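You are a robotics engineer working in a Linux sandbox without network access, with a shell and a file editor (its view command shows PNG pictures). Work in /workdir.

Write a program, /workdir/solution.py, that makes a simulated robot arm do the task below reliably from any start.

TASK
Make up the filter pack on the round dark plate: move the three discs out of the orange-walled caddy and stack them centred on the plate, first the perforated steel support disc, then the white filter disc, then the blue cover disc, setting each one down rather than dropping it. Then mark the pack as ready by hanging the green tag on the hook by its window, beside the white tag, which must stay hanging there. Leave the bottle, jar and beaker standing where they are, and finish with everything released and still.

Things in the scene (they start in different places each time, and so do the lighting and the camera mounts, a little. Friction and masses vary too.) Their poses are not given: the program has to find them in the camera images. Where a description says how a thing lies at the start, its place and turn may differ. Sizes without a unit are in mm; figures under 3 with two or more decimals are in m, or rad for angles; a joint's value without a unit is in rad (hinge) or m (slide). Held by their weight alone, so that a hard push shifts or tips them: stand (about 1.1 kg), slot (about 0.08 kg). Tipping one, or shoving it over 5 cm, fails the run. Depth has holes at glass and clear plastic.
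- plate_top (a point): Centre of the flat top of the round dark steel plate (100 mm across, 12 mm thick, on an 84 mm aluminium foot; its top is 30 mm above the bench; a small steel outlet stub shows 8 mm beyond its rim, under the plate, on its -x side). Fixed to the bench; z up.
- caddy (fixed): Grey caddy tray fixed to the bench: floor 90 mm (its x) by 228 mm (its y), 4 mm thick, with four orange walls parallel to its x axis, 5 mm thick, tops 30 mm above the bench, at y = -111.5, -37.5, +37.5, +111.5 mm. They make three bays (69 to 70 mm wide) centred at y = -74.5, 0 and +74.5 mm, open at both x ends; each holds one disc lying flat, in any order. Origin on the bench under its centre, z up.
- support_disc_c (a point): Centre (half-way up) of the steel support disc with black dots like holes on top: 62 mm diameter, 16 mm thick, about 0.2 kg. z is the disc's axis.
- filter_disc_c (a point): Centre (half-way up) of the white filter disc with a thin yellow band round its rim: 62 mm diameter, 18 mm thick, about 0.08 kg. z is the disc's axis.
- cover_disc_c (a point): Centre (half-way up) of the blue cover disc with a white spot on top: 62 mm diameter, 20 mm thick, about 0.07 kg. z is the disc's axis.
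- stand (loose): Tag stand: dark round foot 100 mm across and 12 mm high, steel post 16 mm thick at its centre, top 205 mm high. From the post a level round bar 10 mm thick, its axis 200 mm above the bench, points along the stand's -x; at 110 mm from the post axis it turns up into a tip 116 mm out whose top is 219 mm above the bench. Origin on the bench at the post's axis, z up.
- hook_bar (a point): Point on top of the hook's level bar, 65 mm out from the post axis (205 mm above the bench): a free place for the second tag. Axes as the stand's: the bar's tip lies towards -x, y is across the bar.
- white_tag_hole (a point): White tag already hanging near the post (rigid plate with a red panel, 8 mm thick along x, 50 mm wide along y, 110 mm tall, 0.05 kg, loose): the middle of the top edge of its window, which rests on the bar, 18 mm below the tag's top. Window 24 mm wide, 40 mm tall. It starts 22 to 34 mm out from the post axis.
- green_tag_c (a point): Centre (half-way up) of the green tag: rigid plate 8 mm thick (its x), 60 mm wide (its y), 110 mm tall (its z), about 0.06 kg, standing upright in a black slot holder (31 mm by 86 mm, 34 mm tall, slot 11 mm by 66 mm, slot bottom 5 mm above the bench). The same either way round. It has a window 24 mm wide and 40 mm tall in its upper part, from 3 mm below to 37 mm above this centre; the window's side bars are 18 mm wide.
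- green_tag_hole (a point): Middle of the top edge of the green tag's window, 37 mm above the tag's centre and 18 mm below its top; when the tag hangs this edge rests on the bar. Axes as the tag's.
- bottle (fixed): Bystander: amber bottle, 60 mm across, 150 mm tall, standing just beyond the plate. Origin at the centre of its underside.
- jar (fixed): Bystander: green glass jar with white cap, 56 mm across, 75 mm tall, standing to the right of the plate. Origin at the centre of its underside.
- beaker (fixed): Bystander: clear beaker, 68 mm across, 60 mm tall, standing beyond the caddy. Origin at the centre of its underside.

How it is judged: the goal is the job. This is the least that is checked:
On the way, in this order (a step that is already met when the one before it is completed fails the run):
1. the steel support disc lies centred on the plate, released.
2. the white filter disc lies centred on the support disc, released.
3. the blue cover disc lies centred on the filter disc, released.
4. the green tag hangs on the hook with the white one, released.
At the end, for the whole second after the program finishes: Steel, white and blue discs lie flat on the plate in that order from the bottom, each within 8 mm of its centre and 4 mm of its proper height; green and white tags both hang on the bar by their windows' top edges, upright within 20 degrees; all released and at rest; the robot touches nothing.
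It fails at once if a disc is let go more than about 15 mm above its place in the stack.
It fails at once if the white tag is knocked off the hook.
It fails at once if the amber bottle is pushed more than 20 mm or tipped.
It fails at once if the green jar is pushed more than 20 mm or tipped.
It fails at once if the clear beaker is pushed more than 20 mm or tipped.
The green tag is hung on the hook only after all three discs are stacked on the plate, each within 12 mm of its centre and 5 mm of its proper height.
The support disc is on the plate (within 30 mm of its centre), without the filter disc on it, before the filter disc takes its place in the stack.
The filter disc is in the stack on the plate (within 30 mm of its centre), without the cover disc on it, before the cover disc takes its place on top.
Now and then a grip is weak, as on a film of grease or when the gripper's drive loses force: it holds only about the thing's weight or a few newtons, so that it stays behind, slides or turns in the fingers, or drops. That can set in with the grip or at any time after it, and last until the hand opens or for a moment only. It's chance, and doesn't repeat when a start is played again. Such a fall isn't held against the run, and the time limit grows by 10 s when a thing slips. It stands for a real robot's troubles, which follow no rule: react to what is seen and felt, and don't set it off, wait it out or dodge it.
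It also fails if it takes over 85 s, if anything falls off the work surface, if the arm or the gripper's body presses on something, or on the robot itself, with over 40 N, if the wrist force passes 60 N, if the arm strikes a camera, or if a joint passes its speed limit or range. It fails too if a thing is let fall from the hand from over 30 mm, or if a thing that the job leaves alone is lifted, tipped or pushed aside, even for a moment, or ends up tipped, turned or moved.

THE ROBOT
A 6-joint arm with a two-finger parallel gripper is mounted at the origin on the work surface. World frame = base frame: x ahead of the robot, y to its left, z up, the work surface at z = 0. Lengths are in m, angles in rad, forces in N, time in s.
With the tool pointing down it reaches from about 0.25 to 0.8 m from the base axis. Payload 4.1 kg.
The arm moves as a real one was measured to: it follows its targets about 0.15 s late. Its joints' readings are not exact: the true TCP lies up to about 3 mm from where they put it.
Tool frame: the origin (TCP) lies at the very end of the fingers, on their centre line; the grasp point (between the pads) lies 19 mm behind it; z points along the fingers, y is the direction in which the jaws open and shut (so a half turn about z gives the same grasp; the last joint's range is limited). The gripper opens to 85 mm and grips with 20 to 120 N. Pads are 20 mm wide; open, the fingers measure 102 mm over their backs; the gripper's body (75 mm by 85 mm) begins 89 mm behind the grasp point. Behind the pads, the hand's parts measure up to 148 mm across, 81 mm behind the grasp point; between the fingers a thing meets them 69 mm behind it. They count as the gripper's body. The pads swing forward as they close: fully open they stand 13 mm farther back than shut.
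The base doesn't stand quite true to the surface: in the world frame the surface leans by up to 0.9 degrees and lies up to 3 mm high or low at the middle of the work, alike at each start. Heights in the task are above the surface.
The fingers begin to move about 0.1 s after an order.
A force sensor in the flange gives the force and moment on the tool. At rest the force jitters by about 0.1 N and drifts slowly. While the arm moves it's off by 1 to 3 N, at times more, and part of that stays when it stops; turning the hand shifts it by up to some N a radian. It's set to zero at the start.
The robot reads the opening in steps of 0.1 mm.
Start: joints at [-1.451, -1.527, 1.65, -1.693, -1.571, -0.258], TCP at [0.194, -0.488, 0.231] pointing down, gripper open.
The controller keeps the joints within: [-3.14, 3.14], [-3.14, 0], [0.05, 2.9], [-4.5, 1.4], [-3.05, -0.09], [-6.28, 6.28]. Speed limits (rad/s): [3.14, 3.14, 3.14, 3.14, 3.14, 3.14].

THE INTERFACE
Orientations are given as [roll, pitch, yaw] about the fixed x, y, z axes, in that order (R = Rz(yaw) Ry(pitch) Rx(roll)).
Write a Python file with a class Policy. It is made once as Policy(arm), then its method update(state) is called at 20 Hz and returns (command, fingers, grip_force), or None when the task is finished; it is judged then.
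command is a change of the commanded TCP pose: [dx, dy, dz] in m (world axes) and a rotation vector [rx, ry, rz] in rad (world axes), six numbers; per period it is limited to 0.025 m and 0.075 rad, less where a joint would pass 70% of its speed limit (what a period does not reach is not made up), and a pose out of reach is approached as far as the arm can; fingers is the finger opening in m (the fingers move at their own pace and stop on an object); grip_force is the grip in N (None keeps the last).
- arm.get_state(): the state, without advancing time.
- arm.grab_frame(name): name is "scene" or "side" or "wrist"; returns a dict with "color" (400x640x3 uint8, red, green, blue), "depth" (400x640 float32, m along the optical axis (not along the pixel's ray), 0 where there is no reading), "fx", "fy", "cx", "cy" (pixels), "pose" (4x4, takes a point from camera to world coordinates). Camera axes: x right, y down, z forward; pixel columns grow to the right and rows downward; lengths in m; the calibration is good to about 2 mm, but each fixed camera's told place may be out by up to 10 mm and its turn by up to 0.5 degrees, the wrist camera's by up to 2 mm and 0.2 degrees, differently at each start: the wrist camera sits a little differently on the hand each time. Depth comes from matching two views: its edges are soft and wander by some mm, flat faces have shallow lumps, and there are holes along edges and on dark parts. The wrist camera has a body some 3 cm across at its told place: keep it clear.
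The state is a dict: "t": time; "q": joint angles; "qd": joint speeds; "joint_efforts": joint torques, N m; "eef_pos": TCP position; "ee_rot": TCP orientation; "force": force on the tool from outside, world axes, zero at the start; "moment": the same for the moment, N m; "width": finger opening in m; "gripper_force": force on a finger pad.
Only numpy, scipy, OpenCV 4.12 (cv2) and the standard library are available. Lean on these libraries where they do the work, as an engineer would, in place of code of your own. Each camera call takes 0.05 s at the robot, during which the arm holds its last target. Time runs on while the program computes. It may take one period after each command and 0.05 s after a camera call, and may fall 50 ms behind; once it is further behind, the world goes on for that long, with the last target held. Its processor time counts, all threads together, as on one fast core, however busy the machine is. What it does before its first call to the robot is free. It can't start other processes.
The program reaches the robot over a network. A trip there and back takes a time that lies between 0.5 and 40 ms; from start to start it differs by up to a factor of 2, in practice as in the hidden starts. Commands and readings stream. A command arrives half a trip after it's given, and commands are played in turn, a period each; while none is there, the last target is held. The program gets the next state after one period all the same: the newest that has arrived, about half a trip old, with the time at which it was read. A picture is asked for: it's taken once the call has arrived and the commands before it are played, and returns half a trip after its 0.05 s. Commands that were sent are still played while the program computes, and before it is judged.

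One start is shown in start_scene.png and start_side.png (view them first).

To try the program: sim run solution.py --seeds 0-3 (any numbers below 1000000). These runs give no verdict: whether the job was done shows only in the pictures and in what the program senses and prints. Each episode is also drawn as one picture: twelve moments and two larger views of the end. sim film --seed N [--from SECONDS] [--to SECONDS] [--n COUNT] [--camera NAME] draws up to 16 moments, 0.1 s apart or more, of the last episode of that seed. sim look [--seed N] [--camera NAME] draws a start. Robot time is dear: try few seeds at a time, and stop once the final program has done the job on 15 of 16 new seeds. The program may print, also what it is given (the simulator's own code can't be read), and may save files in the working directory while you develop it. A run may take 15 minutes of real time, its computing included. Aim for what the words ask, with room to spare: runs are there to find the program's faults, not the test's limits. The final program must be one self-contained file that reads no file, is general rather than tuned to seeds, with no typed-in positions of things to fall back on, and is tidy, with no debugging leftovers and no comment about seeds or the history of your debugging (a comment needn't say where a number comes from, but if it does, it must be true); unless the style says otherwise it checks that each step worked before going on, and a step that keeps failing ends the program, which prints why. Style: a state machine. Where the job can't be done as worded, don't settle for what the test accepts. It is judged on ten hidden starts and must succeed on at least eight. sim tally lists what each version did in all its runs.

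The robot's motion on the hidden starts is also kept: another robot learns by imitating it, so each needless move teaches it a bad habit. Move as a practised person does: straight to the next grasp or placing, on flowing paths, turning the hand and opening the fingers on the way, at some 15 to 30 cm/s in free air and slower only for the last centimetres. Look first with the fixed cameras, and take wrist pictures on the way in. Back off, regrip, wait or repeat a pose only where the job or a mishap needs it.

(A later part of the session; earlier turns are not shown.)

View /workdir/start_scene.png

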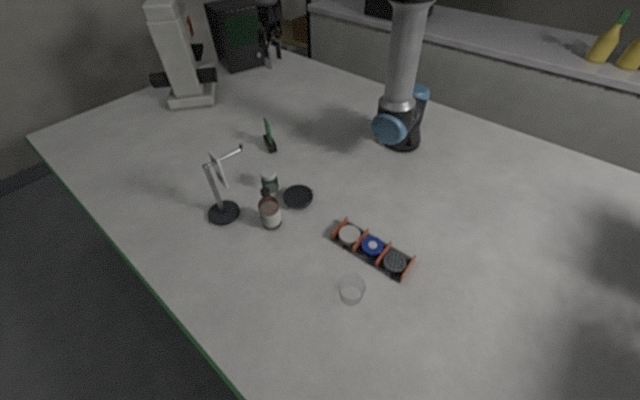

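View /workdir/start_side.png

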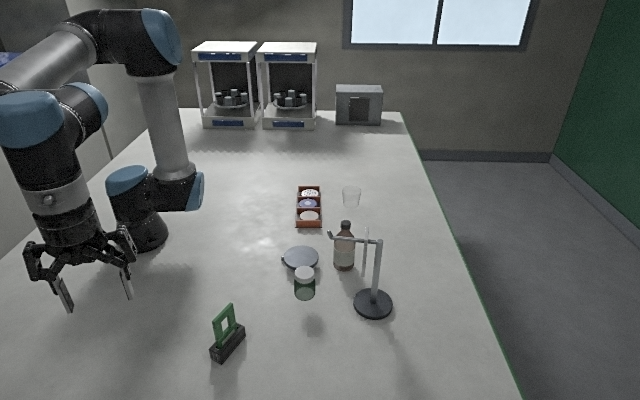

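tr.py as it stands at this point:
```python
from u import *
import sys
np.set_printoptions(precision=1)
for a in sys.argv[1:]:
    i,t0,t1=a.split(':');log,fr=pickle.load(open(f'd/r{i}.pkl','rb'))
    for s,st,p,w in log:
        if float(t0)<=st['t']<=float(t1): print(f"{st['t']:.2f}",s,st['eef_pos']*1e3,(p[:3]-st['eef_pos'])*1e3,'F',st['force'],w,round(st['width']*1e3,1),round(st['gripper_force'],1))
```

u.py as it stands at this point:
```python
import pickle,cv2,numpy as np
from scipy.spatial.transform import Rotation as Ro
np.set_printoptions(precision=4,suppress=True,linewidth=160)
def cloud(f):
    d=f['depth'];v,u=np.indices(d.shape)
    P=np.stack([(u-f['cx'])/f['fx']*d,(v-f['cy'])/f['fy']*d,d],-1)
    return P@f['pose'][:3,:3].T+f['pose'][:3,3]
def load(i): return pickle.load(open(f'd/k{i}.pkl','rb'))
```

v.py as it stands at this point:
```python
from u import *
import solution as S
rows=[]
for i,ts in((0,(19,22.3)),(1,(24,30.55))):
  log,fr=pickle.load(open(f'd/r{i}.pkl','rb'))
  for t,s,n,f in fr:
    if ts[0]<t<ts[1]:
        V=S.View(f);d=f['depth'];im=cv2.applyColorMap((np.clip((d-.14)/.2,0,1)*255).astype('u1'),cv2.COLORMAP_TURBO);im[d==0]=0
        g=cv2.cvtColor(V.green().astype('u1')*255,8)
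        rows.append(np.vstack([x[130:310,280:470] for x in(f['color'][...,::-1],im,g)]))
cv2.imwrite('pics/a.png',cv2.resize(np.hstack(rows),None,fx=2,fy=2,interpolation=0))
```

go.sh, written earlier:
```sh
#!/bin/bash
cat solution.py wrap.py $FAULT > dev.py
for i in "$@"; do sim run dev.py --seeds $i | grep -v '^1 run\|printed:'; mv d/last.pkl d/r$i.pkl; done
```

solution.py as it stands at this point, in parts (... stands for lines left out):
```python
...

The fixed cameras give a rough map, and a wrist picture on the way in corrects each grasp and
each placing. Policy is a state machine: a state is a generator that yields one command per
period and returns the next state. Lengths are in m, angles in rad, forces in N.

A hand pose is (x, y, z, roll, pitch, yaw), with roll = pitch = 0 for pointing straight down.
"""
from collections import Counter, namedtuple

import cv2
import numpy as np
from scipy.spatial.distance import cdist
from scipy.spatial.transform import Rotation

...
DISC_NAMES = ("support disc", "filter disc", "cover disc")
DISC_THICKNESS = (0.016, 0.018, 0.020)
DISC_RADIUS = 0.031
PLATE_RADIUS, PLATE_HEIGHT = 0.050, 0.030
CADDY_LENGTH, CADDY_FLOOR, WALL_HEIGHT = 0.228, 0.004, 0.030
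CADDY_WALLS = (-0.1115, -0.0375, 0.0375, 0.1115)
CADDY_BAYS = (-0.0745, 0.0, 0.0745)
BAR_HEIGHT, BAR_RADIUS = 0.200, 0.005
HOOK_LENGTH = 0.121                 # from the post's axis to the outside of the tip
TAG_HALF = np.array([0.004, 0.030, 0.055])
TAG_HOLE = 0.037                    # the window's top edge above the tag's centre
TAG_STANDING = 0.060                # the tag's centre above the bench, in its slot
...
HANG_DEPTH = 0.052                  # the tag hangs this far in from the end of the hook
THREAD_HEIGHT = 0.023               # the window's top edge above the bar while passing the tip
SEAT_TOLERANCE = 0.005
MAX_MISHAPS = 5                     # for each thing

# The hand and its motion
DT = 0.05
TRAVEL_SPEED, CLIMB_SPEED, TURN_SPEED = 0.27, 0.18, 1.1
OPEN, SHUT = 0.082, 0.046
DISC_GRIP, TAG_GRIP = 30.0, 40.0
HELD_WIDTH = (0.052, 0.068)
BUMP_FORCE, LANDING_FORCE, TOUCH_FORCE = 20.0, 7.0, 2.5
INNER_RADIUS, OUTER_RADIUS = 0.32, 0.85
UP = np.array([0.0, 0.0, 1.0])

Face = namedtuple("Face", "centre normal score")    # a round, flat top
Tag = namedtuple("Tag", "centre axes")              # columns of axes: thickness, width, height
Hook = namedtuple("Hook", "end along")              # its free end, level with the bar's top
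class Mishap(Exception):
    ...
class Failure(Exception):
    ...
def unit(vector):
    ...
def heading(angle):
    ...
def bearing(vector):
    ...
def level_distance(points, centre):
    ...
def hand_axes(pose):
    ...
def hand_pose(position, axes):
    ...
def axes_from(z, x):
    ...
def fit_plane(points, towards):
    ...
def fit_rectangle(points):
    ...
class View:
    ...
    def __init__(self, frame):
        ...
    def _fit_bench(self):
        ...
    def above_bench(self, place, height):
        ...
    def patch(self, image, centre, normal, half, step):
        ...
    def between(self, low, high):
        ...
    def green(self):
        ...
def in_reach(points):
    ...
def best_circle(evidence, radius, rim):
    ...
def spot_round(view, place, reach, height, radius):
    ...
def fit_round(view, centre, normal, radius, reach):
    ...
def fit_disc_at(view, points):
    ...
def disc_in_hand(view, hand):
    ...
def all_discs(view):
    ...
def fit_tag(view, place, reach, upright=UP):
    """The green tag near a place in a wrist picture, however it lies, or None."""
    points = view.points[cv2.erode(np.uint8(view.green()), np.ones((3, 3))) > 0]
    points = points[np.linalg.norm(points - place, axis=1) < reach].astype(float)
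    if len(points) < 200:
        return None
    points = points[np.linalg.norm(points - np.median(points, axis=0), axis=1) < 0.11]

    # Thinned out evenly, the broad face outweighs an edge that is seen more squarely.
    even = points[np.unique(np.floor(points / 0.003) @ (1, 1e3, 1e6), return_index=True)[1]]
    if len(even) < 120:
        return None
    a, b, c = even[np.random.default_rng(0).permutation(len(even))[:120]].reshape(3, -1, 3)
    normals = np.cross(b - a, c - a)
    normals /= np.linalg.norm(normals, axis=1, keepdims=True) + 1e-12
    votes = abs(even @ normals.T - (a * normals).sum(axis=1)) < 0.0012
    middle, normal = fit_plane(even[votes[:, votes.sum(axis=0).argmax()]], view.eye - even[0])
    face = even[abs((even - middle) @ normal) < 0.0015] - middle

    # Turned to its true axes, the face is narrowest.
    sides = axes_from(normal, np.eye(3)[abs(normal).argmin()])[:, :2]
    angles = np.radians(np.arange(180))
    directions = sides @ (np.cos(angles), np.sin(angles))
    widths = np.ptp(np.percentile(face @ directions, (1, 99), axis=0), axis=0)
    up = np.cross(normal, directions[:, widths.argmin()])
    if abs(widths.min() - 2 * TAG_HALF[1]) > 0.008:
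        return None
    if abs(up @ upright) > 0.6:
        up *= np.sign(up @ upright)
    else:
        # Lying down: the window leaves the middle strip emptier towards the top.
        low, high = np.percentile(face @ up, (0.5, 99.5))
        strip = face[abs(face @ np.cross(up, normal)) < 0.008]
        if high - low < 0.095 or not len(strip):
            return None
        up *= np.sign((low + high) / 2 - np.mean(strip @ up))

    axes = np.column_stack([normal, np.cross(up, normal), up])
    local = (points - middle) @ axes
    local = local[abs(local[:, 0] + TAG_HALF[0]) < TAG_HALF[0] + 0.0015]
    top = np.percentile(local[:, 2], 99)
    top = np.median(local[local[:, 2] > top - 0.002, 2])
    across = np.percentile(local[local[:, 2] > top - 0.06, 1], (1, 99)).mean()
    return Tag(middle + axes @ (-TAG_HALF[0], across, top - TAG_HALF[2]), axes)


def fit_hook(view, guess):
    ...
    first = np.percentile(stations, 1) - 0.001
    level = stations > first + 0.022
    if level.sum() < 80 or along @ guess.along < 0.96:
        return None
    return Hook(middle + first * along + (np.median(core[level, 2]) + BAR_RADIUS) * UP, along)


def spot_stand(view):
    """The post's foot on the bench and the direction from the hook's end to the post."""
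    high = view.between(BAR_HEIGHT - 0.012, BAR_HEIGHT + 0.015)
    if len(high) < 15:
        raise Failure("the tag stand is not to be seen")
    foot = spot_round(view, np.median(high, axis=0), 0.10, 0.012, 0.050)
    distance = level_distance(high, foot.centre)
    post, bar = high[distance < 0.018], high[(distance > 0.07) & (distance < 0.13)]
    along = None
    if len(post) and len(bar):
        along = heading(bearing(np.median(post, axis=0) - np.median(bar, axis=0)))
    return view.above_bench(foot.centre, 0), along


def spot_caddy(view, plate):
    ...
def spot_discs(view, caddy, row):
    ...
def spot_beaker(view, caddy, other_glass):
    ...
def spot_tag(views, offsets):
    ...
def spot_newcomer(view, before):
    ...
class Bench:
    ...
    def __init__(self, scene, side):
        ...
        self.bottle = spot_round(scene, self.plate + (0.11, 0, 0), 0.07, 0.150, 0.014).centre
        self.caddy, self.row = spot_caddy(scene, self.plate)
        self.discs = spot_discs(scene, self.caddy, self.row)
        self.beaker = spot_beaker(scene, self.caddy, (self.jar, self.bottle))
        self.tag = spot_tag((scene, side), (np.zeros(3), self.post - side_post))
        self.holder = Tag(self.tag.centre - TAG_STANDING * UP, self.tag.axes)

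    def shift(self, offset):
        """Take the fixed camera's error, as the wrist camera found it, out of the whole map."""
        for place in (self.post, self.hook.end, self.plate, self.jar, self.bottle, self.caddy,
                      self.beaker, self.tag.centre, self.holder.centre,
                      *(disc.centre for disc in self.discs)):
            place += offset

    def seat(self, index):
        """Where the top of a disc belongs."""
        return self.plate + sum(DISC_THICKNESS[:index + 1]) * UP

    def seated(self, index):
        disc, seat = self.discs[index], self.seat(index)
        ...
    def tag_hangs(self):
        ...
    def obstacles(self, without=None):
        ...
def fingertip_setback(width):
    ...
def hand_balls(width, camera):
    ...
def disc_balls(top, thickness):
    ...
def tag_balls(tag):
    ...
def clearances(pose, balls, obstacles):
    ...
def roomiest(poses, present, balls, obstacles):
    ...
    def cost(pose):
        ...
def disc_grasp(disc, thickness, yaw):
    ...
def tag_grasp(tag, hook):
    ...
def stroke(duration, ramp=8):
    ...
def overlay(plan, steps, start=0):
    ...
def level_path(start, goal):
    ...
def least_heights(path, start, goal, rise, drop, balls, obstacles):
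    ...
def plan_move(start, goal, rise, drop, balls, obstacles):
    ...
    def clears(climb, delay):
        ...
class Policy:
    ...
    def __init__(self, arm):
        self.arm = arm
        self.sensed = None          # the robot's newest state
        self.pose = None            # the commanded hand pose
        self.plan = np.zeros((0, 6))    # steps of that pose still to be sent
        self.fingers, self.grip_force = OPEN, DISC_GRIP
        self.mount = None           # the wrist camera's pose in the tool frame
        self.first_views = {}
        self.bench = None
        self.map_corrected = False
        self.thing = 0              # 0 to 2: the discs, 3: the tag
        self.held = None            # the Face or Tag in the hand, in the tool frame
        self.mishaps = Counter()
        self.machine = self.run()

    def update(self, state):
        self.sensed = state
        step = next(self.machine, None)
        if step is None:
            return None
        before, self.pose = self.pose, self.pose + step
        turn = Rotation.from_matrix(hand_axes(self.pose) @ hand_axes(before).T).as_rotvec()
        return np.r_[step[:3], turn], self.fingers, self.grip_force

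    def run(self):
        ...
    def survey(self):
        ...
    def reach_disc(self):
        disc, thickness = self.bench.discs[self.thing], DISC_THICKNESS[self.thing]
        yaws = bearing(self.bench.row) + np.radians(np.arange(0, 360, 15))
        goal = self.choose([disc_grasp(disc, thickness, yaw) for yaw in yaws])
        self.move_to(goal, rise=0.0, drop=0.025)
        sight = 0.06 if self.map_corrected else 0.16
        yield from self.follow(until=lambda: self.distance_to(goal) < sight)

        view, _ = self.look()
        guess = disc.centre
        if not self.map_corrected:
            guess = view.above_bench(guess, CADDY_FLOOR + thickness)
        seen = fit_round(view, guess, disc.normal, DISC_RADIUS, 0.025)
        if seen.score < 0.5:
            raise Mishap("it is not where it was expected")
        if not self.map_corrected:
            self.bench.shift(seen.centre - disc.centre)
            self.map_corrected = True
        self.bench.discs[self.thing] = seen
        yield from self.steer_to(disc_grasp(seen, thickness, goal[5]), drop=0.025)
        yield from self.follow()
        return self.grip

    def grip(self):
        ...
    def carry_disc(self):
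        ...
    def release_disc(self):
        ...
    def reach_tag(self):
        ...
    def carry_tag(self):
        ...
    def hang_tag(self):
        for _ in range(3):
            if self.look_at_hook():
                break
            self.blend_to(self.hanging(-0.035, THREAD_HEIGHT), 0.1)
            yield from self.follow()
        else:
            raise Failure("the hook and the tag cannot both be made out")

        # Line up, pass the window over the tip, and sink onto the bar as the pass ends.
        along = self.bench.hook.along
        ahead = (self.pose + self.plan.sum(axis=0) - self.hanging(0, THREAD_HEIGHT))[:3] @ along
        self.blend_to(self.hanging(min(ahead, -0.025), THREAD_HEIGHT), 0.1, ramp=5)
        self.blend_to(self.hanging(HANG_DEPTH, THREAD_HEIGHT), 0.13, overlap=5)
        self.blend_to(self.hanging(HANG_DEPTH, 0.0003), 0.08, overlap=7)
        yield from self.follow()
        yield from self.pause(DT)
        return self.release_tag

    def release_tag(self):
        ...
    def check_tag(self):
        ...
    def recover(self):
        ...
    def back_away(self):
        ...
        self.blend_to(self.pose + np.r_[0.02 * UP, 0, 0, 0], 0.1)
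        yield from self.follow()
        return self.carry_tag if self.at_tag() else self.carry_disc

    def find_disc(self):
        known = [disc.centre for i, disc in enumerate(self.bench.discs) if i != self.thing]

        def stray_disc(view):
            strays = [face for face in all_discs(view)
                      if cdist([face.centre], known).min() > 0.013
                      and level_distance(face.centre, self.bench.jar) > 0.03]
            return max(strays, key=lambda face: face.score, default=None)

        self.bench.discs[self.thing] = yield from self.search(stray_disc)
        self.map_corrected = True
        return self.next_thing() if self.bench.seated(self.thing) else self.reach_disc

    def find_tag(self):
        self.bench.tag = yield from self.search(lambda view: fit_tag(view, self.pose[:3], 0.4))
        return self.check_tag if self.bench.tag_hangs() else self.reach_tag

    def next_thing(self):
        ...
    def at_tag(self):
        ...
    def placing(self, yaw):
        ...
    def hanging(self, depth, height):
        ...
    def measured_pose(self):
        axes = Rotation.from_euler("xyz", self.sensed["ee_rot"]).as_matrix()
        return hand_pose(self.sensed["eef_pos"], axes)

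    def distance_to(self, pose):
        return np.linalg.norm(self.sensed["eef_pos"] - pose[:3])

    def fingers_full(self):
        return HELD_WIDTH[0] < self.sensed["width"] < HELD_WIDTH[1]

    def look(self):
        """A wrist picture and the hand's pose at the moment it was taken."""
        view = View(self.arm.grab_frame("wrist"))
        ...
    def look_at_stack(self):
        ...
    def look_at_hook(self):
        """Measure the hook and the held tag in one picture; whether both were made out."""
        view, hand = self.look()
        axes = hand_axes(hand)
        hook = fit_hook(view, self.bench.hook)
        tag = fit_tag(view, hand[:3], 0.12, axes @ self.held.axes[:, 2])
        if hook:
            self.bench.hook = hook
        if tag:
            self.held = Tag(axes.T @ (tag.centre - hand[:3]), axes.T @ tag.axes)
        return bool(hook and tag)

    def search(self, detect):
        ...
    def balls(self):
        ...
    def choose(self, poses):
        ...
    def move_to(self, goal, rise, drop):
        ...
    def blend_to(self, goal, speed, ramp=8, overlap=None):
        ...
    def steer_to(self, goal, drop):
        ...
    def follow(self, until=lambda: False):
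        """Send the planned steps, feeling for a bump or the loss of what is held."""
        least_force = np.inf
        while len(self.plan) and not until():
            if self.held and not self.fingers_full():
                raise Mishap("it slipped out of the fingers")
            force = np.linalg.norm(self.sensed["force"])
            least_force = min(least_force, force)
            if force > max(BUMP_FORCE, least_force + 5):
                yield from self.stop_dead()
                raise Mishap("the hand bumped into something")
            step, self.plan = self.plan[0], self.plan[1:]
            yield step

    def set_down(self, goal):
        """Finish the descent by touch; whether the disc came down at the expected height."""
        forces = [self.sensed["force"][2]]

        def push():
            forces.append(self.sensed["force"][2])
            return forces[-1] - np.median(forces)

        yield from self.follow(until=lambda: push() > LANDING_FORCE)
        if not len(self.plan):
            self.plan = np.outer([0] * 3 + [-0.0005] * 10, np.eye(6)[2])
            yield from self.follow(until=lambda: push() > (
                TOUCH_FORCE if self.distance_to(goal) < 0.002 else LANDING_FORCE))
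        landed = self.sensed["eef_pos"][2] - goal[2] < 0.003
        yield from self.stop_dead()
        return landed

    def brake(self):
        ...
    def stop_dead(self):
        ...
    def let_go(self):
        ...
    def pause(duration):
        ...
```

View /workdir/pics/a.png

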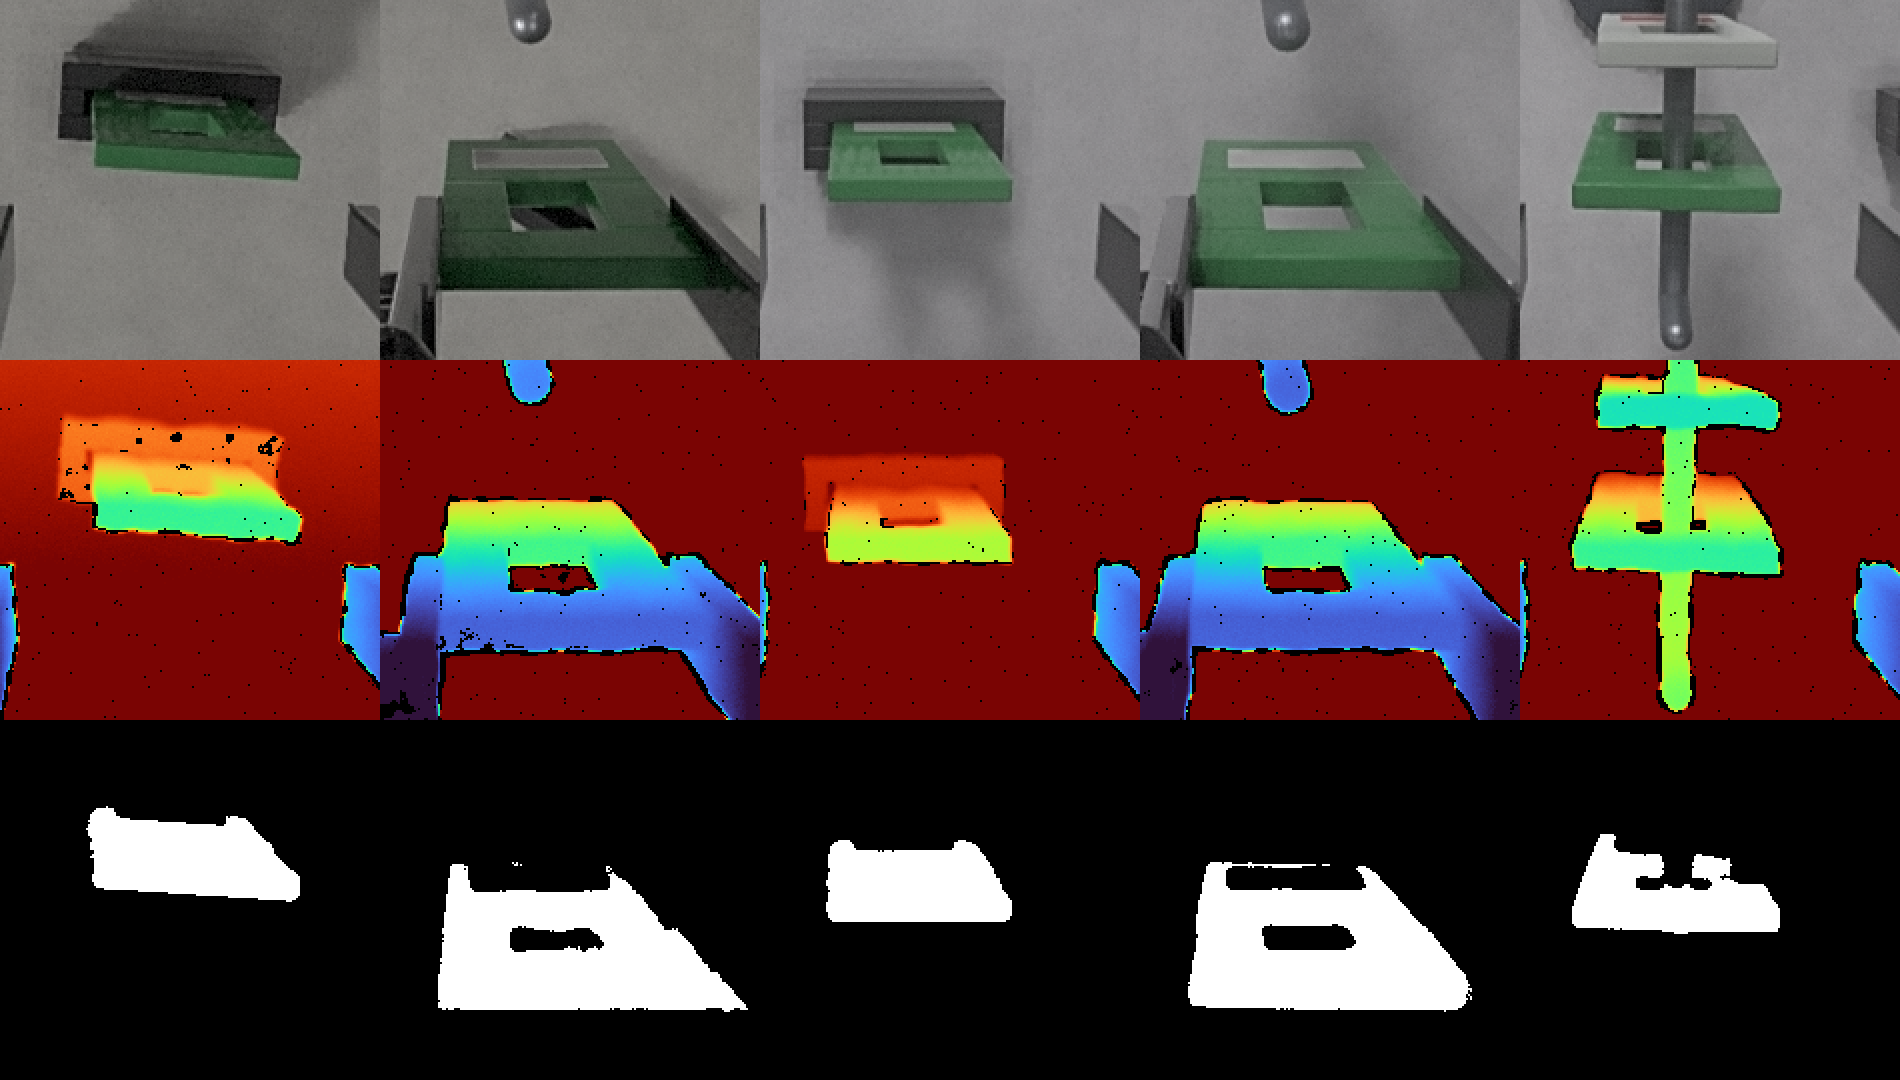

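```bash
cd /workdir; python3 tr.py 1:28.2:30 | cut -c1-110; cat > ed.py <<'E'
def edit(*pairs):
    s=open('solution.py').read()
    for a,b in pairs:
        if isinstance(a,tuple):
            i=s.index(a[0]);j=s.index(a[1],i);s=s[:i]+b+s[j:]
        else:
            assert s.count(a)==1,(s.count(a),a);s=s.replace(a,b)
    open('solution.py','w').write(s)
E
python3 - <<'E'
from ed import edit
edit(
(("        # Lying down: the window","def spot_stand"),'''        # Lying down: the top is the end where the depth falls through the window.
        low, high = np.percentile(face @ up, (0.5, 99.5))
        if high - low < 0.085:
            return None
        windows = [view.patch(view.points, middle + station * up, normal, 0.012, 0.002)[0]
                   for station in (low + 0.036, high - 0.036)]
        solid = [np.mean(abs((window - middle) @ normal) < 0.003) for window in windows]
        up *= 1 if solid[1] < solid[0] else -1

    # The pads mirror the green, so the top is taken from the middle of the width.
    axes = np.column_stack([normal, np.cross(up, normal), up])
    across = np.percentile(face @ axes[:, 1], (2, 98)).mean()
    local = (points - middle) @ axes
    strip = local[(abs(local[:, 0] + TAG_HALF[0]) < TAG_HALF[0] + 0.0015)
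                  & (abs(local[:, 1] - across) < 0.02), 2]
    top = np.median(strip[strip > np.percentile(strip, 99) - 0.0025])
    return Tag(middle + axes @ (-TAG_HALF[0], across, top - TAG_HALF[2]), axes)


def fit_hook(view, guess, hand):
    """The hook near a guess, ahead of the hand in a wrist picture, or None."""
    at_height = (view.height > BAR_HEIGHT - 0.003) & (view.height < BAR_HEIGHT + 0.022)
    points = view.points[at_height & ~view.green()].astype(float)
    along, across, _ = ((points - guess.end) @ axes_from(UP, guess.along)).T
    near = ((along > max(-0.03, (hand[:3] - guess.end) @ guess.along + 0.016))
            & (along < HOOK_LENGTH) & (abs(across) < 0.03))
    if near.sum() < 150:
        return None
    points = points[near & (along < np.percentile(along[near], 1) + 0.07)]
    # On average the bar's axis lies a quarter of pi radii behind its visible surface.
    rays = points - view.eye
    core = points + rays * (np.pi / 4 * BAR_RADIUS / np.linalg.norm(rays, axis=1, keepdims=True))
    dx, dy, x, y = cv2.fitLine(np.float32(core[:, :2] * 1e3), cv2.DIST_HUBER, 6, 0.01, 0.001)[:, 0]
    middle, along = np.array([x, y, 0]) / 1e3, np.array([dx, dy, 0])
    along *= np.sign(along @ guess.along)
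    stations = (points - middle) @ along
    first = np.percentile(stations, 1) - 0.001
    level = stations > first + 0.022
    if level.sum() < 80 or along @ guess.along < 0.94:
        return None
    return Hook(middle + first * along + (np.median(core[level, 2]) + BAR_RADIUS) * UP, along)


'''),
("fit_hook(view, self.bench.hook)","fit_hook(view, self.bench.hook, hand)"),
(("        self.move_to(goal, rise=0.0, drop=0.025)","        yield from self.steer_to(disc_grasp"),'''        self.move_to(goal, rise=0.0, drop=0.025 if self.bench.corrected else 0.05)
        yield from self.follow(until=lambda: self.in_sight(goal))

        view, _ = self.look()
        guess = disc.centre
        if not self.bench.corrected:
            guess = view.above_bench(guess, CADDY_FLOOR + thickness)
        seen = fit_round(view, guess, disc.normal, DISC_RADIUS, 0.025)
        if seen.score < 0.4:
            raise Mishap("it is not where it was expected")
        self.bench.saw_disc(self.thing, seen)
'''),
(("\n    def shift(self","    def seat(self"),'''        self.corrected = False

    def saw_disc(self, index, top):
        """Note a disc seen from the wrist. The first one shows the whole map's error."""
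        if not self.corrected:
            error = top.centre - self.discs[index].centre
            for place in (self.post, self.hook.end, self.plate, self.jar, self.bottle, self.caddy,
                          self.beaker, self.tag.centre, self.holder.centre,
                          *(disc.centre for disc in self.discs)):
                place += error
            self.corrected = True
        self.discs[index] = top

'''),
("        self.map_corrected = False\n",""),
('''        self.bench.discs[self.thing] = yield from self.search(stray_disc)
        self.map_corrected = True
''','''        self.bench.saw_disc(self.thing, (yield from self.search(stray_disc)))
'''),
('''        def stray_disc(view):
            strays = [face for face in all_discs(view)
                      if cdist([face.centre], known).min() > 0.013
                      and level_distance(face.centre, self.bench.jar) > 0.03]
            return max(strays, key=lambda face: face.score, default=None)
''','''        apart = 0.013 if self.bench.corrected else 0.035

        def stray_disc(view):
            strays = [face for face in all_discs(view)
                      if cdist([face.centre], known).min() > apart
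                      and level_distance(face.centre, self.bench.jar) > 0.03]
            return max(strays, key=lambda face: cdist([face.centre], known).min(), default=None)
'''),
("if i != self.thing]\n\n        apart","if i != self.thing]\n        apart"),
('''    def fingers_full(self):''','''    def in_sight(self, goal):
        """Whether the wrist camera can already see a grasp's place between the fingers."""
        x, y, _ = (goal[:3] - self.sensed["eef_pos"]) @ hand_axes(self.pose)
        return abs(x) < 0.05 and abs(y) < 0.02

    def extra_force(self):
        """The force beyond that of the last second, which is the sensor's drift and the load."""
        return self.sensed["force"] - np.median(self.forces, axis=0)

    def fingers_full(self):'''),
("from collections import Counter, namedtuple","from collections import Counter, deque, namedtuple"),
("        self.pose = None   ","        self.forces = deque(maxlen=round(1 / DT))\n        self.pose = None   "),
("        self.sensed = state\n","        self.sensed = state\n        self.forces.append(state[\"force\"])\n"),
("""            force = np.linalg.norm(self.sensed["force"])""","""            force = np.linalg.norm(self.extra_force())"""),
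("= 20.0, 7.0, 2.5","= 14.0, 6.0, 2.5"),
('''        forces = [self.sensed["force"][2]]

        def push():
            forces.append(self.sensed["force"][2])
            return forces[-1] - np.median(forces)

        yield from self.follow(until=lambda: push() > LANDING_FORCE)''','''        yield from self.follow(until=lambda: self.extra_force()[2] > LANDING_FORCE)'''),
("lambda: push() > (","lambda: self.extra_force()[2] > ("),
('''        self.blend_to(self.hanging(HANG_DEPTH, 0.0003), 0.08, overlap=7)
        yield from self.follow()
        yield from self.pause(DT)
''','''        goal = self.hanging(HANG_DEPTH, 0.001)
        self.blend_to(goal, 0.06, overlap=8)
        self.plan = np.vstack([self.plan, np.zeros((2, 6))])
        yield from self.follow(until=lambda: self.extra_force()[2] > SNAG_FORCE
                               or self.extra_force() @ along < -SNAG_FORCE)
        if len(self.plan):
            yield from self.stop_dead()
            if level_distance(self.pose, goal) > 0.015:
                raise Mishap("it caught on the hook")
'''),
("BUMP_FORCE, LANDING_FORCE, TOUCH_FORCE = 14.0, 6.0, 2.5","BUMP_FORCE, LANDING_FORCE, SNAG_FORCE, TOUCH_FORCE = 14.0, 6.0, 4.0, 2.5"),
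)
E
./go.sh 0 2 3
```

```text
28.20 hang_tag [ 376.3 -207.1  204.5] [  7.3 -10.2   8.6] F [ 1.5  6.2 -1.1] 0.046 57.9 43.3
28.25 hang_tag [ 377.1 -210.   206.9] [11.1 -6.9  6.5] F [ 1.2  5.2 -0.5] 0.046 57.9 43.3
28.30 hang_tag [ 378.5 -212.7  209.1] [15.3 -3.4  4.3] F [ 1.4  5.3 -0.8] 0.046 57.9 43.3
28.35 hang_tag [ 380.6 -214.6  210.9] [19.3 -0.5  2.5] F [ 1.4  5.  -0.4] 0.046 57.9 43.3
28.40 hang_tag [ 383.7 -215.7  212. ] [22.5  1.5  1.4] F [ 0.8  5.  -0.5] 0.046 57.9 43.3
28.45 hang_tag [ 387.9 -216.   212.7] [24.8  2.8  0.7] F [ 0.9  5.1 -0.4] 0.046 57.9 43.3
28.50 hang_tag [ 392.8 -215.8  213.1] [26.2  3.5  0.3] F [1.7 5.5 0. ] 0.046 57.9 43.3
28.55 hang_tag [ 398.3 -215.2  213.3] [27.   3.9  0.1] F [ 1.1  4.7 -0.2] 0.046 57.9 43.3
28.60 hang_tag [ 404.2 -214.5  213.4] [27.4  4.1  0. ] F [ 1.3  4.7 -0.2] 0.046 57.9 43.3
28.65 hang_tag [ 410.3 -213.6  213.4] [27.6  4.2 -0. ] F [0.6 4.6 0.1] 0.046 57.9 43.3
28.70 hang_tag [ 416.6 -212.7  213.5] [27.7  4.3 -0.1] F [ 0.9  5.1 -1. ] 0.046 57.9 43.3
28.75 hang_tag [ 422.8 -211.8  213.5] [27.8  4.3 -0.1] F [0.8 5.2 0.3] 0.046 57.9 43.3
28.80 hang_tag [ 429.1 -210.9  213.5] [27.8  4.3 -0.1] F [ 1.2  6.2 -0.1] 0.046 57.9 43.3
28.85 hang_tag [ 435.4 -209.9  213.5] [27.8  4.3 -0.1] F [ 1.2  5.2 -0.3] 0.046 57.9 43.3
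28.90 hang_tag [ 441.8 -209.   213.5] [27.7  4.3 -0.2] F [ 1.3  5.5 -0.3] 0.046 57.9 43.3
28.95 hang_tag [ 448.1 -208.   213.5] [26.9  4.2 -0.6] F [ 0.9  5.7 -0.2] 0.046 57.9 43.3
29.00 hang_tag [ 454.4 -207.1  213.5] [25.1  3.9 -1.7] F [1.8 6.  0.3] 0.046 57.9 43.3
29.05 hang_tag [ 460.6 -206.2  213.4] [22.1  3.4 -3.5] F [ 2.   5.7 -0.9] 0.046 57.9 43.3
29.10 hang_tag [ 466.6 -205.3  213.2] [17.9  2.8 -6. ] F [ 1.6  5.7 -1. ] 0.046 57.9 43.3
29.15 hang_tag [ 472.  -204.5  212.6] [13.2  2.1 -8.8] F [ 1.7  5.7 -0.3] 0.046 57.9 43.3
29.20 hang_tag [ 476.5 -203.8  211.5] [  8.9   1.4 -11.2] F [1.4 5.6 0. ] 0.046 57.9 43.3
29.25 hang_tag [ 480.  -203.2  209.7] [  5.4   0.9 -12.8] F [ 1.2  5.9 -0.2] 0.046 57.9 43.3
29.30 hang_tag [ 482.3 -202.8  207.3] [  3.1   0.5 -13.1] F [ 1.2  5.6 -0.2] 0.046 57.9 43.3
29.35 hang_tag [ 483.7 -202.6  204.4] [  1.7   0.3 -12. ] F [ 1.7  5.4 -0.1] 0.046 57.9 43.3
29.40 hang_tag [ 484.5 -202.4  201.3] [  0.9   0.1 -10.1] F [ 1.4  6.2 -0.5] 0.046 57.9 43.3
29.45 hang_tag [ 484.9 -202.3  198.3] [ 0.5  0.  -7.5] F [ 1.8  5.6 -0.1] 0.046 57.9 43.3
29.50 hang_tag [ 485.1 -202.3  195.7] [ 0.3 -0.  -5. ] F [ 1.5  5.9 -0.5] 0.046 57.9 43.3
29.55 hang_tag [ 485.2 -202.3  193.7] [ 0.2 -0.  -3. ] F [ 1.8  5.8 -0.2] 0.046 57.9 43.3
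29.60 release_tag [ 485.3 -202.3  192.4] [ 0.1 -0.  -1.7] F [ 1.9  5.6 -0.2] 0.082 57.9 43.3
29.65 release_tag [ 485.3 -202.3  191.6] [ 0.1 -0.1 -0.9] F [ 1.5  5.5 -0.3] 0.082 57.9 43.3
29.70 release_tag [ 485.3 -202.3  191.1] [ 0.1 -0.1 -0.4] F [ 1.6  5.6 -0.4] 0.082 57.9 43.3
29.75 release_tag [ 485.4 -202.3  190.9] [ 0.1 -0.  -0.2] F [1.6 5.6 0.4] 0.082 60.4 0.7
29.80 release_tag [ 485.4 -202.3  190.8] [ 0.  -0.   0.1] F [1.4 5.4 0.6] 0.082 67.6 0.0
29.85 release_tag [ 485.4 -202.3  190.8] [ 0.  -0.   1.2] F [1.6 5.5 0.6] 0.082 75.2 0.0
29.90 release_tag [ 485.4 -202.3  190.7] [-0.  -0.   3.6] F [1.5 5.5 0.5] 0.082 81.5 0.0
29.95 release_tag [ 485.4 -202.3  190.8] [ 0.  -0.   7.8] F [ 1.7  5.6 -0. ] 0.082 82.0 0.0
30.00 release_tag [ 485.4 -202.3  191.3] [ 0.  -0.1 13.5] F [ 1.7  5.6 -0.3] 0.082 82.0 0.0
seed 0: ran (25.67 s)
  peaks (forces smoothed over 0.04 s; joint_speed as a share of its limit): {'wrist_N': 13.51, 'joint_speed': 0.32}
     steer reach_disc 10 [ 0.9  0.9 -3. ] [-0. -0.  0.]
     steer carry_disc 12 [4.9 0.1 3.4] [-0.  0.  0.] [ -0.    0.4 -17.9] 0.82
     seat 0 [ 0.   0.6 -0.2] 0.94 Fz 7.3 yaw -69
     steer reach_disc 8 [3.9 0.9 0.4] [-0. -0.  0.]
     steer carry_disc 13 [ 0.  -0.5  1. ] [-0. -0.  0.] [ -0.4  -0.1 -20.1] 0.82
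     seat 1 [ 0.6 -0.  -0.2] 0.94 Fz 12.8 yaw -69
     steer reach_disc 8 [1.5 0.  1. ] [0. 0. 0.]
     steer carry_disc 12 [ 0.4 -0.3  0.8] [0. 0. 0.] [ -0.2  -0.3 -22.2] 0.82
     seat 2 [ 0.6 -0.  -0.1] 0.94 Fz 13.4 yaw -69
     steer reach_tag 12 [ 5.8 -6.2  3.8] [ 0.   0.  -5.1]
     hook True [ 2.8 -1.7  5. ] 2.2 held [ 0.6 -1.2 16.6] [ -0.2   3.5 -99.9] [100.   -0.7  -0.3]
     hole [51.3  1.3  0.1]
    The pack is stacked and the green tag hangs on the hook.
    survey@0.0 reach_disc@0.3 grip@4.4 carry_disc@4.8 release_disc@7.5 reach_disc@7.7 grip@9.6 carry_disc@9.9 release_disc@12.4 reach_disc@12.6 grip@14.3 carry_disc@14.6 release_disc@16.8 reach_tag@17.0 grip@19.8 carry_tag@20.1 hang_tag@21.3 release_tag@22.9 check_tag@23.8
seed 0 drawn, picture: /workdir/pics/film_12_0.png
seed 2: ran (26.62 s)
  peaks (forces smoothed over 0.04 s; joint_speed as a share of its limit): {'wrist_N': 15.48, 'joint_speed': 0.42}
     steer reach_disc 11 [ 1.5 -9.  10.6] [-0. -0. -0.]
     steer carry_disc 12 [0.9 0.3 3.3] [-0. -0.  0.] [ -1.1   0.1 -18.1] 0.82
     seat 0 [ 0.  -0.9 -0.2] 0.94 Fz 13.9 yaw -126
     steer reach_disc 8 [-1.5  1.2 -0.5] [ 0. -0.  0.]
     steer carry_disc 10 [-0.7 -1.   5.8] [ 0. -0.  0.] [ -0.7  -0.4 -15.3] 0.82
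     seat 1 [ 0.6 -0.  -0.2] 0.94 Fz 11.6 yaw -126
     steer reach_disc 6 [9.3 8.1 0.2] [0. 0. 0.]
     steer carry_disc 13 [-1.9 -2.1  0.6] [0. 0. 0.] [ -1.1  -0.1 -22.4] 0.83
     seat 2 [ 0.6 -0.  -0.3] 0.94 Fz 17.2 yaw -126
     steer reach_tag 12 [-1.8 -3.3  4.7] [0.  0.  3.7]
     hook True [-3.3 -8.6  3. ] 5.6 held [ 0.2 -0.5 17. ] [   0.4    1.7 -100. ] [100.    1.3   0.4]
    24.3 s, green tag: it is not seen hanging on the hook
     hole [51.7  1.4 -0. ]
    The pack is stacked and the green tag hangs on the hook.
    survey@0.0 reach_disc@0.3 grip@4.1 carry_disc@4.4 release_disc@6.8 reach_disc@7.0 grip@9.1 carry_disc@9.4 release_disc@11.9 reach_disc@12.1 grip@13.7 carry_disc@14.1 release_disc@16.3 reach_tag@16.5 grip@19.9 carry_tag@20.3 hang_tag@21.7 release_tag@23.3 check_tag@24.2 recover@24.3 find_tag@24.7 check_tag@24.7
seed 2 drawn, picture: /workdir/pics/film_13_2.png
seed 3: ran (25.49 s)
  peaks (forces smoothed over 0.04 s; joint_speed as a share of its limit): {'wrist_N': 16.85, 'joint_speed': 0.5}
     steer reach_disc 11 [-4.2 -2.4  9.1] [0. 0. 0.]
     steer carry_disc 12 [0.3 1.3 0.6] [0. 0. 0.] [ -0.3  -0.5 -18.1] 0.81
     seat 0 [ 0.  -0.  -0.2] 0.92 Fz 6.4 yaw -106
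     steer reach_disc 7 [3.  0.6 0.5] [-0. -0.  0.]
     steer carry_disc 10 [-0.3 -0.4  0.8] [0. 0. 0.] [  0.   -0.6 -20.2] 0.82
     seat 1 [ 0.   0.6 -0.2] 0.92 Fz 10.1 yaw -106
     steer reach_disc 7 [3.9 0.  0.3] [0. 0. 0.]
     steer carry_disc 12 [ 0.2 -0.8  0.7] [-0. -0.  0.] [ -0.4  -0.7 -22.3] 0.82
     seat 2 [ 0.  -0.  -0.1] 0.94 Fz 10.6 yaw -106
     steer reach_tag 12 [ 2.6  1.7 -1.3] [0.  0.  7.2]
     hook True [ 3.2 -6.4 -1.2] 5.1 held [ 0.3 -1.  16.8] [   0.7    1.7 -100. ] [100.    0.    0.7]
     hole [51.2  0.3  0.2]
    The pack is stacked and the green tag hangs on the hook.
    survey@0.0 reach_disc@0.3 grip@3.8 carry_disc@4.2 release_disc@6.4 reach_disc@6.6 grip@8.7 carry_disc@9.0 release_disc@11.5 reach_disc@11.7 grip@13.7 carry_disc@14.1 release_disc@16.5 reach_tag@16.7 grip@19.4 carry_tag@19.7 hang_tag@21.1 release_tag@22.8 check_tag@23.7
seed 3 drawn, picture: /workdir/pics/film_14_3.png
```

View /workdir/pics/film_13_2.png

```bash
cd /workdir; python3 tr.py 2:9.2:12 2:13.2:14.1| cut -c1-110; cat > v.py <<'E'
from u import *
import solution as S
np.set_printoptions(precision=1)
for i in (0,2,3):
  log,fr=pickle.load(open(f'd/r{i}.pkl','rb'))
  for t,s,n,f in fr:
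    if s in('check_tag','find_tag') and n=='wrist':
        g=S.fit_tag(S.View(f),log[-1][2][:3],.2);print(i,t,*((g.centre*1e3,g.axes[:,0]*100,g.axes[:,2]*100) if g else ()))
E
python3 v.py
```

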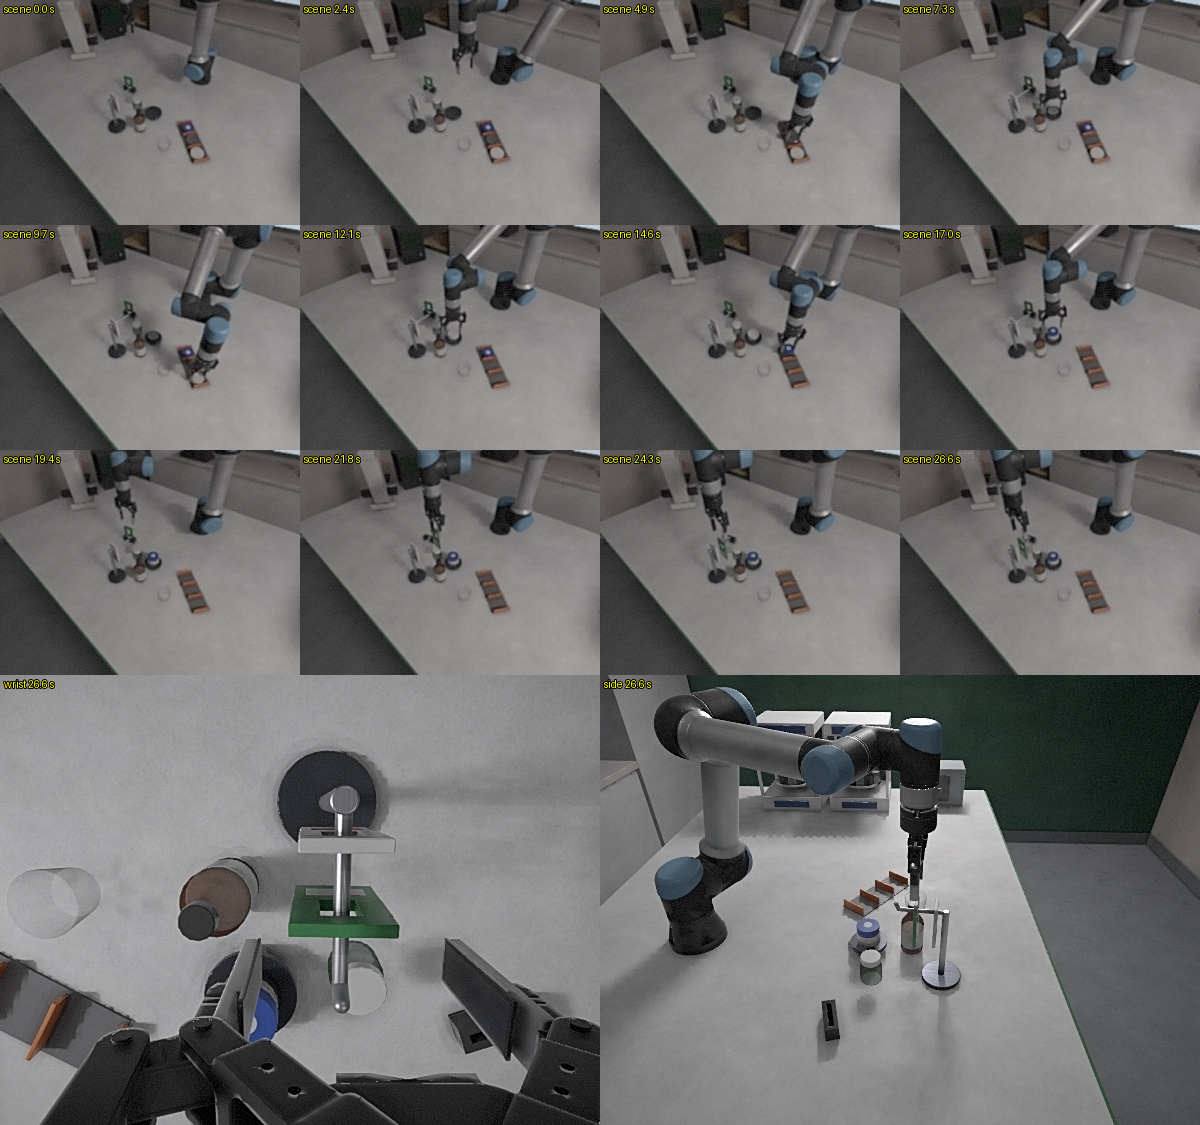

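```text
9.20 grip [539.5 290.8   4.7] [ 0.1  0.1 -1.1] F [-1.2 -1.1 -0.4] 0.046 80.6 0.0
9.25 grip [539.6 290.8   4.1] [ 0.1  0.1 -0.6] F [-1.1 -1.2 -0.2] 0.046 73.6 0.0
9.30 grip [539.6 290.8   3.8] [ 0.1  0.  -0.3] F [-1.2 -1.4 -0.1] 0.046 66.2 0.0
9.35 grip [539.8 290.9   4. ] [-0.2 -0.  -0.5] F [-3.7 -1.8 15.5] 0.046 59.6 30.4
9.40 carry_disc [540.1 291.    4.3] [-0.4 -0.1 -0.3] F [-2.9 -1.8 10. ] 0.046 59.5 32.6
9.45 carry_disc [540.1 291.    4.3] [-0.4 -0.1  1.6] F [-3.3 -1.8  9.7] 0.046 59.5 32.6
9.50 carry_disc [540.1 291.    4.3] [-0.4 -0.1  5.9] F [-2.6 -1.6  9.2] 0.046 59.5 32.6
9.55 carry_disc [540.  291.    4.4] [-0.3 -0.1 12.4] F [-0.5 -0.5  3.1] 0.046 59.5 32.1
9.60 carry_disc [539.7 290.9   4.7] [-0.  0. 20.] F [-1.2 -1.4 -1.6] 0.046 59.5 32.5
9.65 carry_disc [539.4 290.8   6.4] [ 0.2 -0.3 26.9] F [-0.8 -1.5 -1.6] 0.046 59.5 32.5
9.70 carry_disc [539.4 290.8   9.9] [-0.  -1.7 31.9] F [-0.8 -1.5 -1.9] 0.046 59.5 32.5
9.75 carry_disc [539.4 290.8  15.1] [-0.6 -5.4 35.1] F [-1.  -1.5 -2. ] 0.046 59.5 32.5
9.80 carry_disc [539.5 290.6  21.8] [ -1.8 -11.6  36.9] F [-1.1 -1.5 -2. ] 0.046 59.5 32.5
9.85 carry_disc [539.5 290.1  29.4] [ -3.3 -20.2  37.4] F [-1.  -0.5 -1.9] 0.046 59.7 30.1
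9.90 carry_disc [539.3 288.5  37.4] [ -5.  -29.9  35.9] F [-1.1 -0.4 -0.9] 0.046 61.6 3.5
9.95 carry_disc [538.7 285.1  45.7] [ -6.6 -39.   31.9] F [-1.1 -0.1 -1.4] 0.046 58.7 39.6
10.00 carry_disc [537.9 279.6  53.9] [ -7.9 -46.3  25.6] F [-1.9  0.8  0.2] 0.046 58.7 39.6
10.05 carry_disc [536.7 271.9  61.6] [ -8.8 -51.4  18.3] F [-0.8  0.4  0.6] 0.046 58.7 39.6
10.10 carry_disc [535.3 262.2  68.2] [ -9.5 -54.5  11.7] F [-0.7 -0.5 -0.4] 0.046 58.7 39.6
10.15 carry_disc [533.5 251.1  73.2] [ -9.9 -56.2   6.7] F [-1.5 -0.3 -0.3] 0.046 58.7 39.6
10.20 carry_disc [531.6 239.2  76.4] [-10.1 -57.1   3.5] F [-1.7 -1.2  0.1] 0.046 58.7 39.6
10.25 carry_disc [529.6 226.9  78.1] [-10.2 -57.5   1.8] F [-1.2 -1.8 -0.2] 0.046 58.7 39.6
10.30 carry_disc [527.4 214.3  79.1] [-10.2 -57.7   0.8] F [-0.4 -1.2 -1.3] 0.046 58.7 39.6
10.35 carry_disc [525.3 201.6  79.5] [-10.2 -57.8   0.4] F [-1.3 -0.9 -1. ] 0.046 58.7 39.6
10.40 carry_disc [523.1 188.8  79.7] [-10.2 -57.9   0.2] F [-1.8 -0.6 -1.1] 0.046 58.7 39.6
10.45 carry_disc [521.  176.1  79.9] [-10.2 -57.9   0. ] F [-1.5 -0.5 -0.8] 0.046 58.7 39.6
10.50 carry_disc [518.8 163.3  79.9] [-10.2 -57.9  -0. ] F [-1.4 -0.4 -0.3] 0.046 58.7 39.6
10.55 carry_disc [516.7 150.5  79.9] [-10.2 -57.9  -0. ] F [-0.8 -0.2 -1.3] 0.046 58.7 39.6
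10.60 carry_disc [514.5 137.7  79.9] [-10.2 -57.9  -0. ] F [-1.4 -0.5 -0.9] 0.046 58.7 39.6
10.65 carry_disc [512.4 124.9  79.9] [-10.2 -57.9  -0. ] F [-0.4 -0.2 -1.5] 0.046 58.7 39.6
10.70 carry_disc [510.3 112.1  79.9] [-10.2 -57.9  -0. ] F [-0.5  0.8 -0.9] 0.046 58.7 39.6
10.75 carry_disc [508.1  99.3  79.9] [-10.2 -58.   -0. ] F [-0.7 -0.2 -1. ] 0.046 58.7 39.6
10.80 carry_disc [506.   86.6  79.9] [-10.2 -58.   -0. ] F [-1.5 -1.  -0.2] 0.046 58.7 39.6
10.85 carry_disc [503.8  73.8  79.9] [-10.2 -58.   -0. ] F [-1.5 -1.1 -0.5] 0.046 58.7 39.6
10.90 carry_disc [501.7  61.   79.9] [-10.1 -57.7  -0. ] F [-1.1 -0.8  0.6] 0.046 58.7 39.6
10.95 carry_disc [499.6  48.2  79.9] [ -9.9 -56.2  -0.2] F [-0.9 -1.  -0.4] 0.046 58.7 39.6
11.00 carry_disc [497.4  35.4  79.9] [ -9.3 -52.6  -0.7] F [-1.2 -0.6 -1. ] 0.046 58.7 39.6
11.12 carry_disc [492.5   6.2  79.8] [ -5.6 -30.   -1.4] F [-1.9 -2.6 -0.4] 0.046 58.7 39.6
11.18 carry_disc [491.2  -0.7  79.7] [ -5.2 -27.1  -3.5] F [-1.4 -0.6 -0.7] 0.046 58.7 39.6
11.22 carry_disc [490.   -7.   79.6] [ -4.5 -22.5  -7.6] F [-1.  -0.9 -0.2] 0.046 58.7 39.6
11.28 carry_disc [488.9 -13.5  79.1] [ -3.4 -16.5 -12.8] F [-1.4 -0.2  0.4] 0.046 58.7 39.6
11.32 carry_disc [487.8 -19.3  78. ] [ -2.4 -10.7 -17.4] F [-2.  -1.8 -0.4] 0.046 58.7 39.6
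11.38 carry_disc [487.  -23.7  75.9] [ -1.6  -6.3 -19.4] F [-1.5 -2.4  0.1] 0.046 58.7 39.6
11.43 carry_disc [486.5 -26.5  72.5] [ -1.   -3.4 -18.2] F [-1.2 -1.1  0.3] 0.046 58.7 39.6
11.47 carry_disc [486.  -28.2  68.1] [ -0.6  -1.8 -14.8] F [-1.4 -1.6 -0.1] 0.046 58.7 39.6
11.53 carry_disc [485.7 -29.   63.6] [ -0.3  -0.9 -10.5] F [-1.2 -1.2 -1.5] 0.046 58.7 39.6
11.57 carry_disc [485.5 -29.5  59.7] [-0.  -0.5 -6.6] F [-0.9 -1.2 -1.2] 0.046 58.7 39.6
11.62 carry_disc [485.4 -29.7  56.9] [ 0.1 -0.3 -3.8] F [-0.6 -0.8 -1.3] 0.046 58.7 39.6
11.68 carry_disc [485.4 -29.8  55.1] [ 0.1 -0.1 -2.1] F [-1.7 -1.5 -0.9] 0.046 58.7 39.6
11.72 carry_disc [485.3 -29.9  54.1] [ 0.1 -0.1 -1.5] F [-1.  -1.2 -0.2] 0.046 58.7 39.6
11.78 carry_disc [485.4 -29.9  53.5] [ 0.1 -0.1 -1.5] F [-1.  -0.9 -0.2] 0.046 58.7 39.6
11.82 carry_disc [485.5 -29.9  53.4] [0. 0. 0.] F [-2.3 -0.6  4.8] 0.046 58.7 40.0
11.88 release_disc [485.6 -30.   53.3] [-0.1  0.1  0.1] F [-3.1 -0.   8.6] 0.082 58.7 40.3
11.93 release_disc [485.8 -30.   53.2] [-0.3  0.1  0.2] F [-4.   0.1 11.6] 0.082 58.7 40.6
11.97 release_disc [485.8 -30.   53.3] [-0.3  0.1  0.1] F [-2.2 -0.3  6.6] 0.082 58.7 40.2
13.21 reach_disc [443.8 130.5  64.6] [-10.6  36.7 -32.7] F [-0.9 -1.4  0.3] 0.082 82.0 0.0
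13.26 reach_disc [440.9 141.3  58.5] [ -8.1  27.4 -34.5] F [-1.3  1.4  1. ] 0.082 82.0 0.0
13.31 reach_disc [438.4 150.4  51.4] [ -5.4  18.8 -34.6] F [-1.4  0.8  0.3] 0.082 82.0 0.0
13.44 reach_disc [434.  164.5  32.3] [  0.1   5.6 -21.3] F [-1.5 -0.1 -1.3] 0.082 82.0 0.0
13.49 reach_disc [433.3 166.5  28.1] [  2.8   5.4 -21.1] F [-1.4 -0.6  0.5] 0.082 82.0 0.0
13.54 reach_disc [433.4 167.8  24. ] [  5.3   6.4 -19.2] F [-1.9 -0.7  0.7] 0.082 82.0 0.0
13.59 reach_disc [433.6 168.8  19.2] [  7.1   7.2 -15.3] F [-2.4 -2.  -0.2] 0.082 82.0 0.0
13.64 reach_disc [434.5 170.   14.5] [  7.3   6.9 -10.8] F [-1.2 -1.5  0.3] 0.082 82.0 0.0
13.69 reach_disc [435.9 171.5  10.5] [ 6.2  5.6 -6.8] F [-1.4 -1.5 -0.4] 0.082 82.0 0.0
13.74 grip [437.6 173.2   7.6] [ 4.5  4.  -3.9] F [-1.4 -1.7 -0.9] 0.046 82.0 0.0
13.79 grip [439.2 174.6   5.8] [ 2.8  2.5 -2.1] F [-1.2 -1.6 -0.2] 0.046 82.0 0.0
13.84 grip [440.4 175.7   4.8] [ 1.6  1.4 -1.1] F [-1.  -1.4 -0.1] 0.046 82.0 0.0
13.89 grip [441.2 176.4   4.3] [ 0.9  0.8 -0.6] F [-1.3 -1.2  0. ] 0.046 80.6 0.0
13.94 grip [441.6 176.7   4. ] [ 0.5  0.4 -0.3] F [-1.1 -1.1 -0.3] 0.046 73.6 0.0
13.99 grip [441.8 176.9   3.8] [ 0.3  0.2 -0.1] F [-1.4 -1.  -0.1] 0.046 66.2 0.0
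14.04 grip [442.1 177.    4. ] [-0.   0.1 -0.3] F [-5.  -1.6 20.8] 0.046 59.9 29.0
14.09 carry_disc [442.4 177.1   4.2] [-0.3 -0.  -0.1] F [-4.7 -2.3 12. ] 0.046 59.9 30.0
0 23.8333 [ 513.  -352.2  176. ] [99.6  8.4 -0. ] [ -0.1   1.7 100. ]
0 23.9667 [ 513.1 -352.2  176. ] [99.6  8.6  0.3] [ -0.4   1.7 100. ]
0 24.1 [ 513.  -351.4  176.1] [99.7  8.3  0.3] [ -0.3  -0.  100. ]
2 24.2083 [ 606.3 -120.9  173.6] [ 99.4 -11.2  -0. ] [  0.2   1.7 100. ]
2 24.3417
2 24.725 [ 606.5 -118.9  174. ] [ 99.4 -11.2  -0.2] [-0.2 -3.5 99.9]
2 24.725 [ 606.6 -121.2  173.6] [ 99.4 -10.7   0.5] [ -0.3   1.8 100. ]
2 24.9333 [ 606.2 -120.5  173.7] [ 99.4 -11.2  -0.4] [  0.4  -0.  100. ]
2 25.0667 [ 606.3 -121.2  173.7] [ 99.3 -11.6  -0. ] [  0.2   1.7 100. ]
3 23.7083 [ 656.3 -178.8  175.3] [96.8 25.2 -0.1] [-0.8  3.4 99.9]
3 23.8417 [ 656.3 -178.6  175.3] [97.  24.4  0.2] [ -0.7   1.6 100. ]
3 23.9667 [ 656.  -178.   175.4] [97.  24.4 -0.1] [  0.1   0.  100. ]
```

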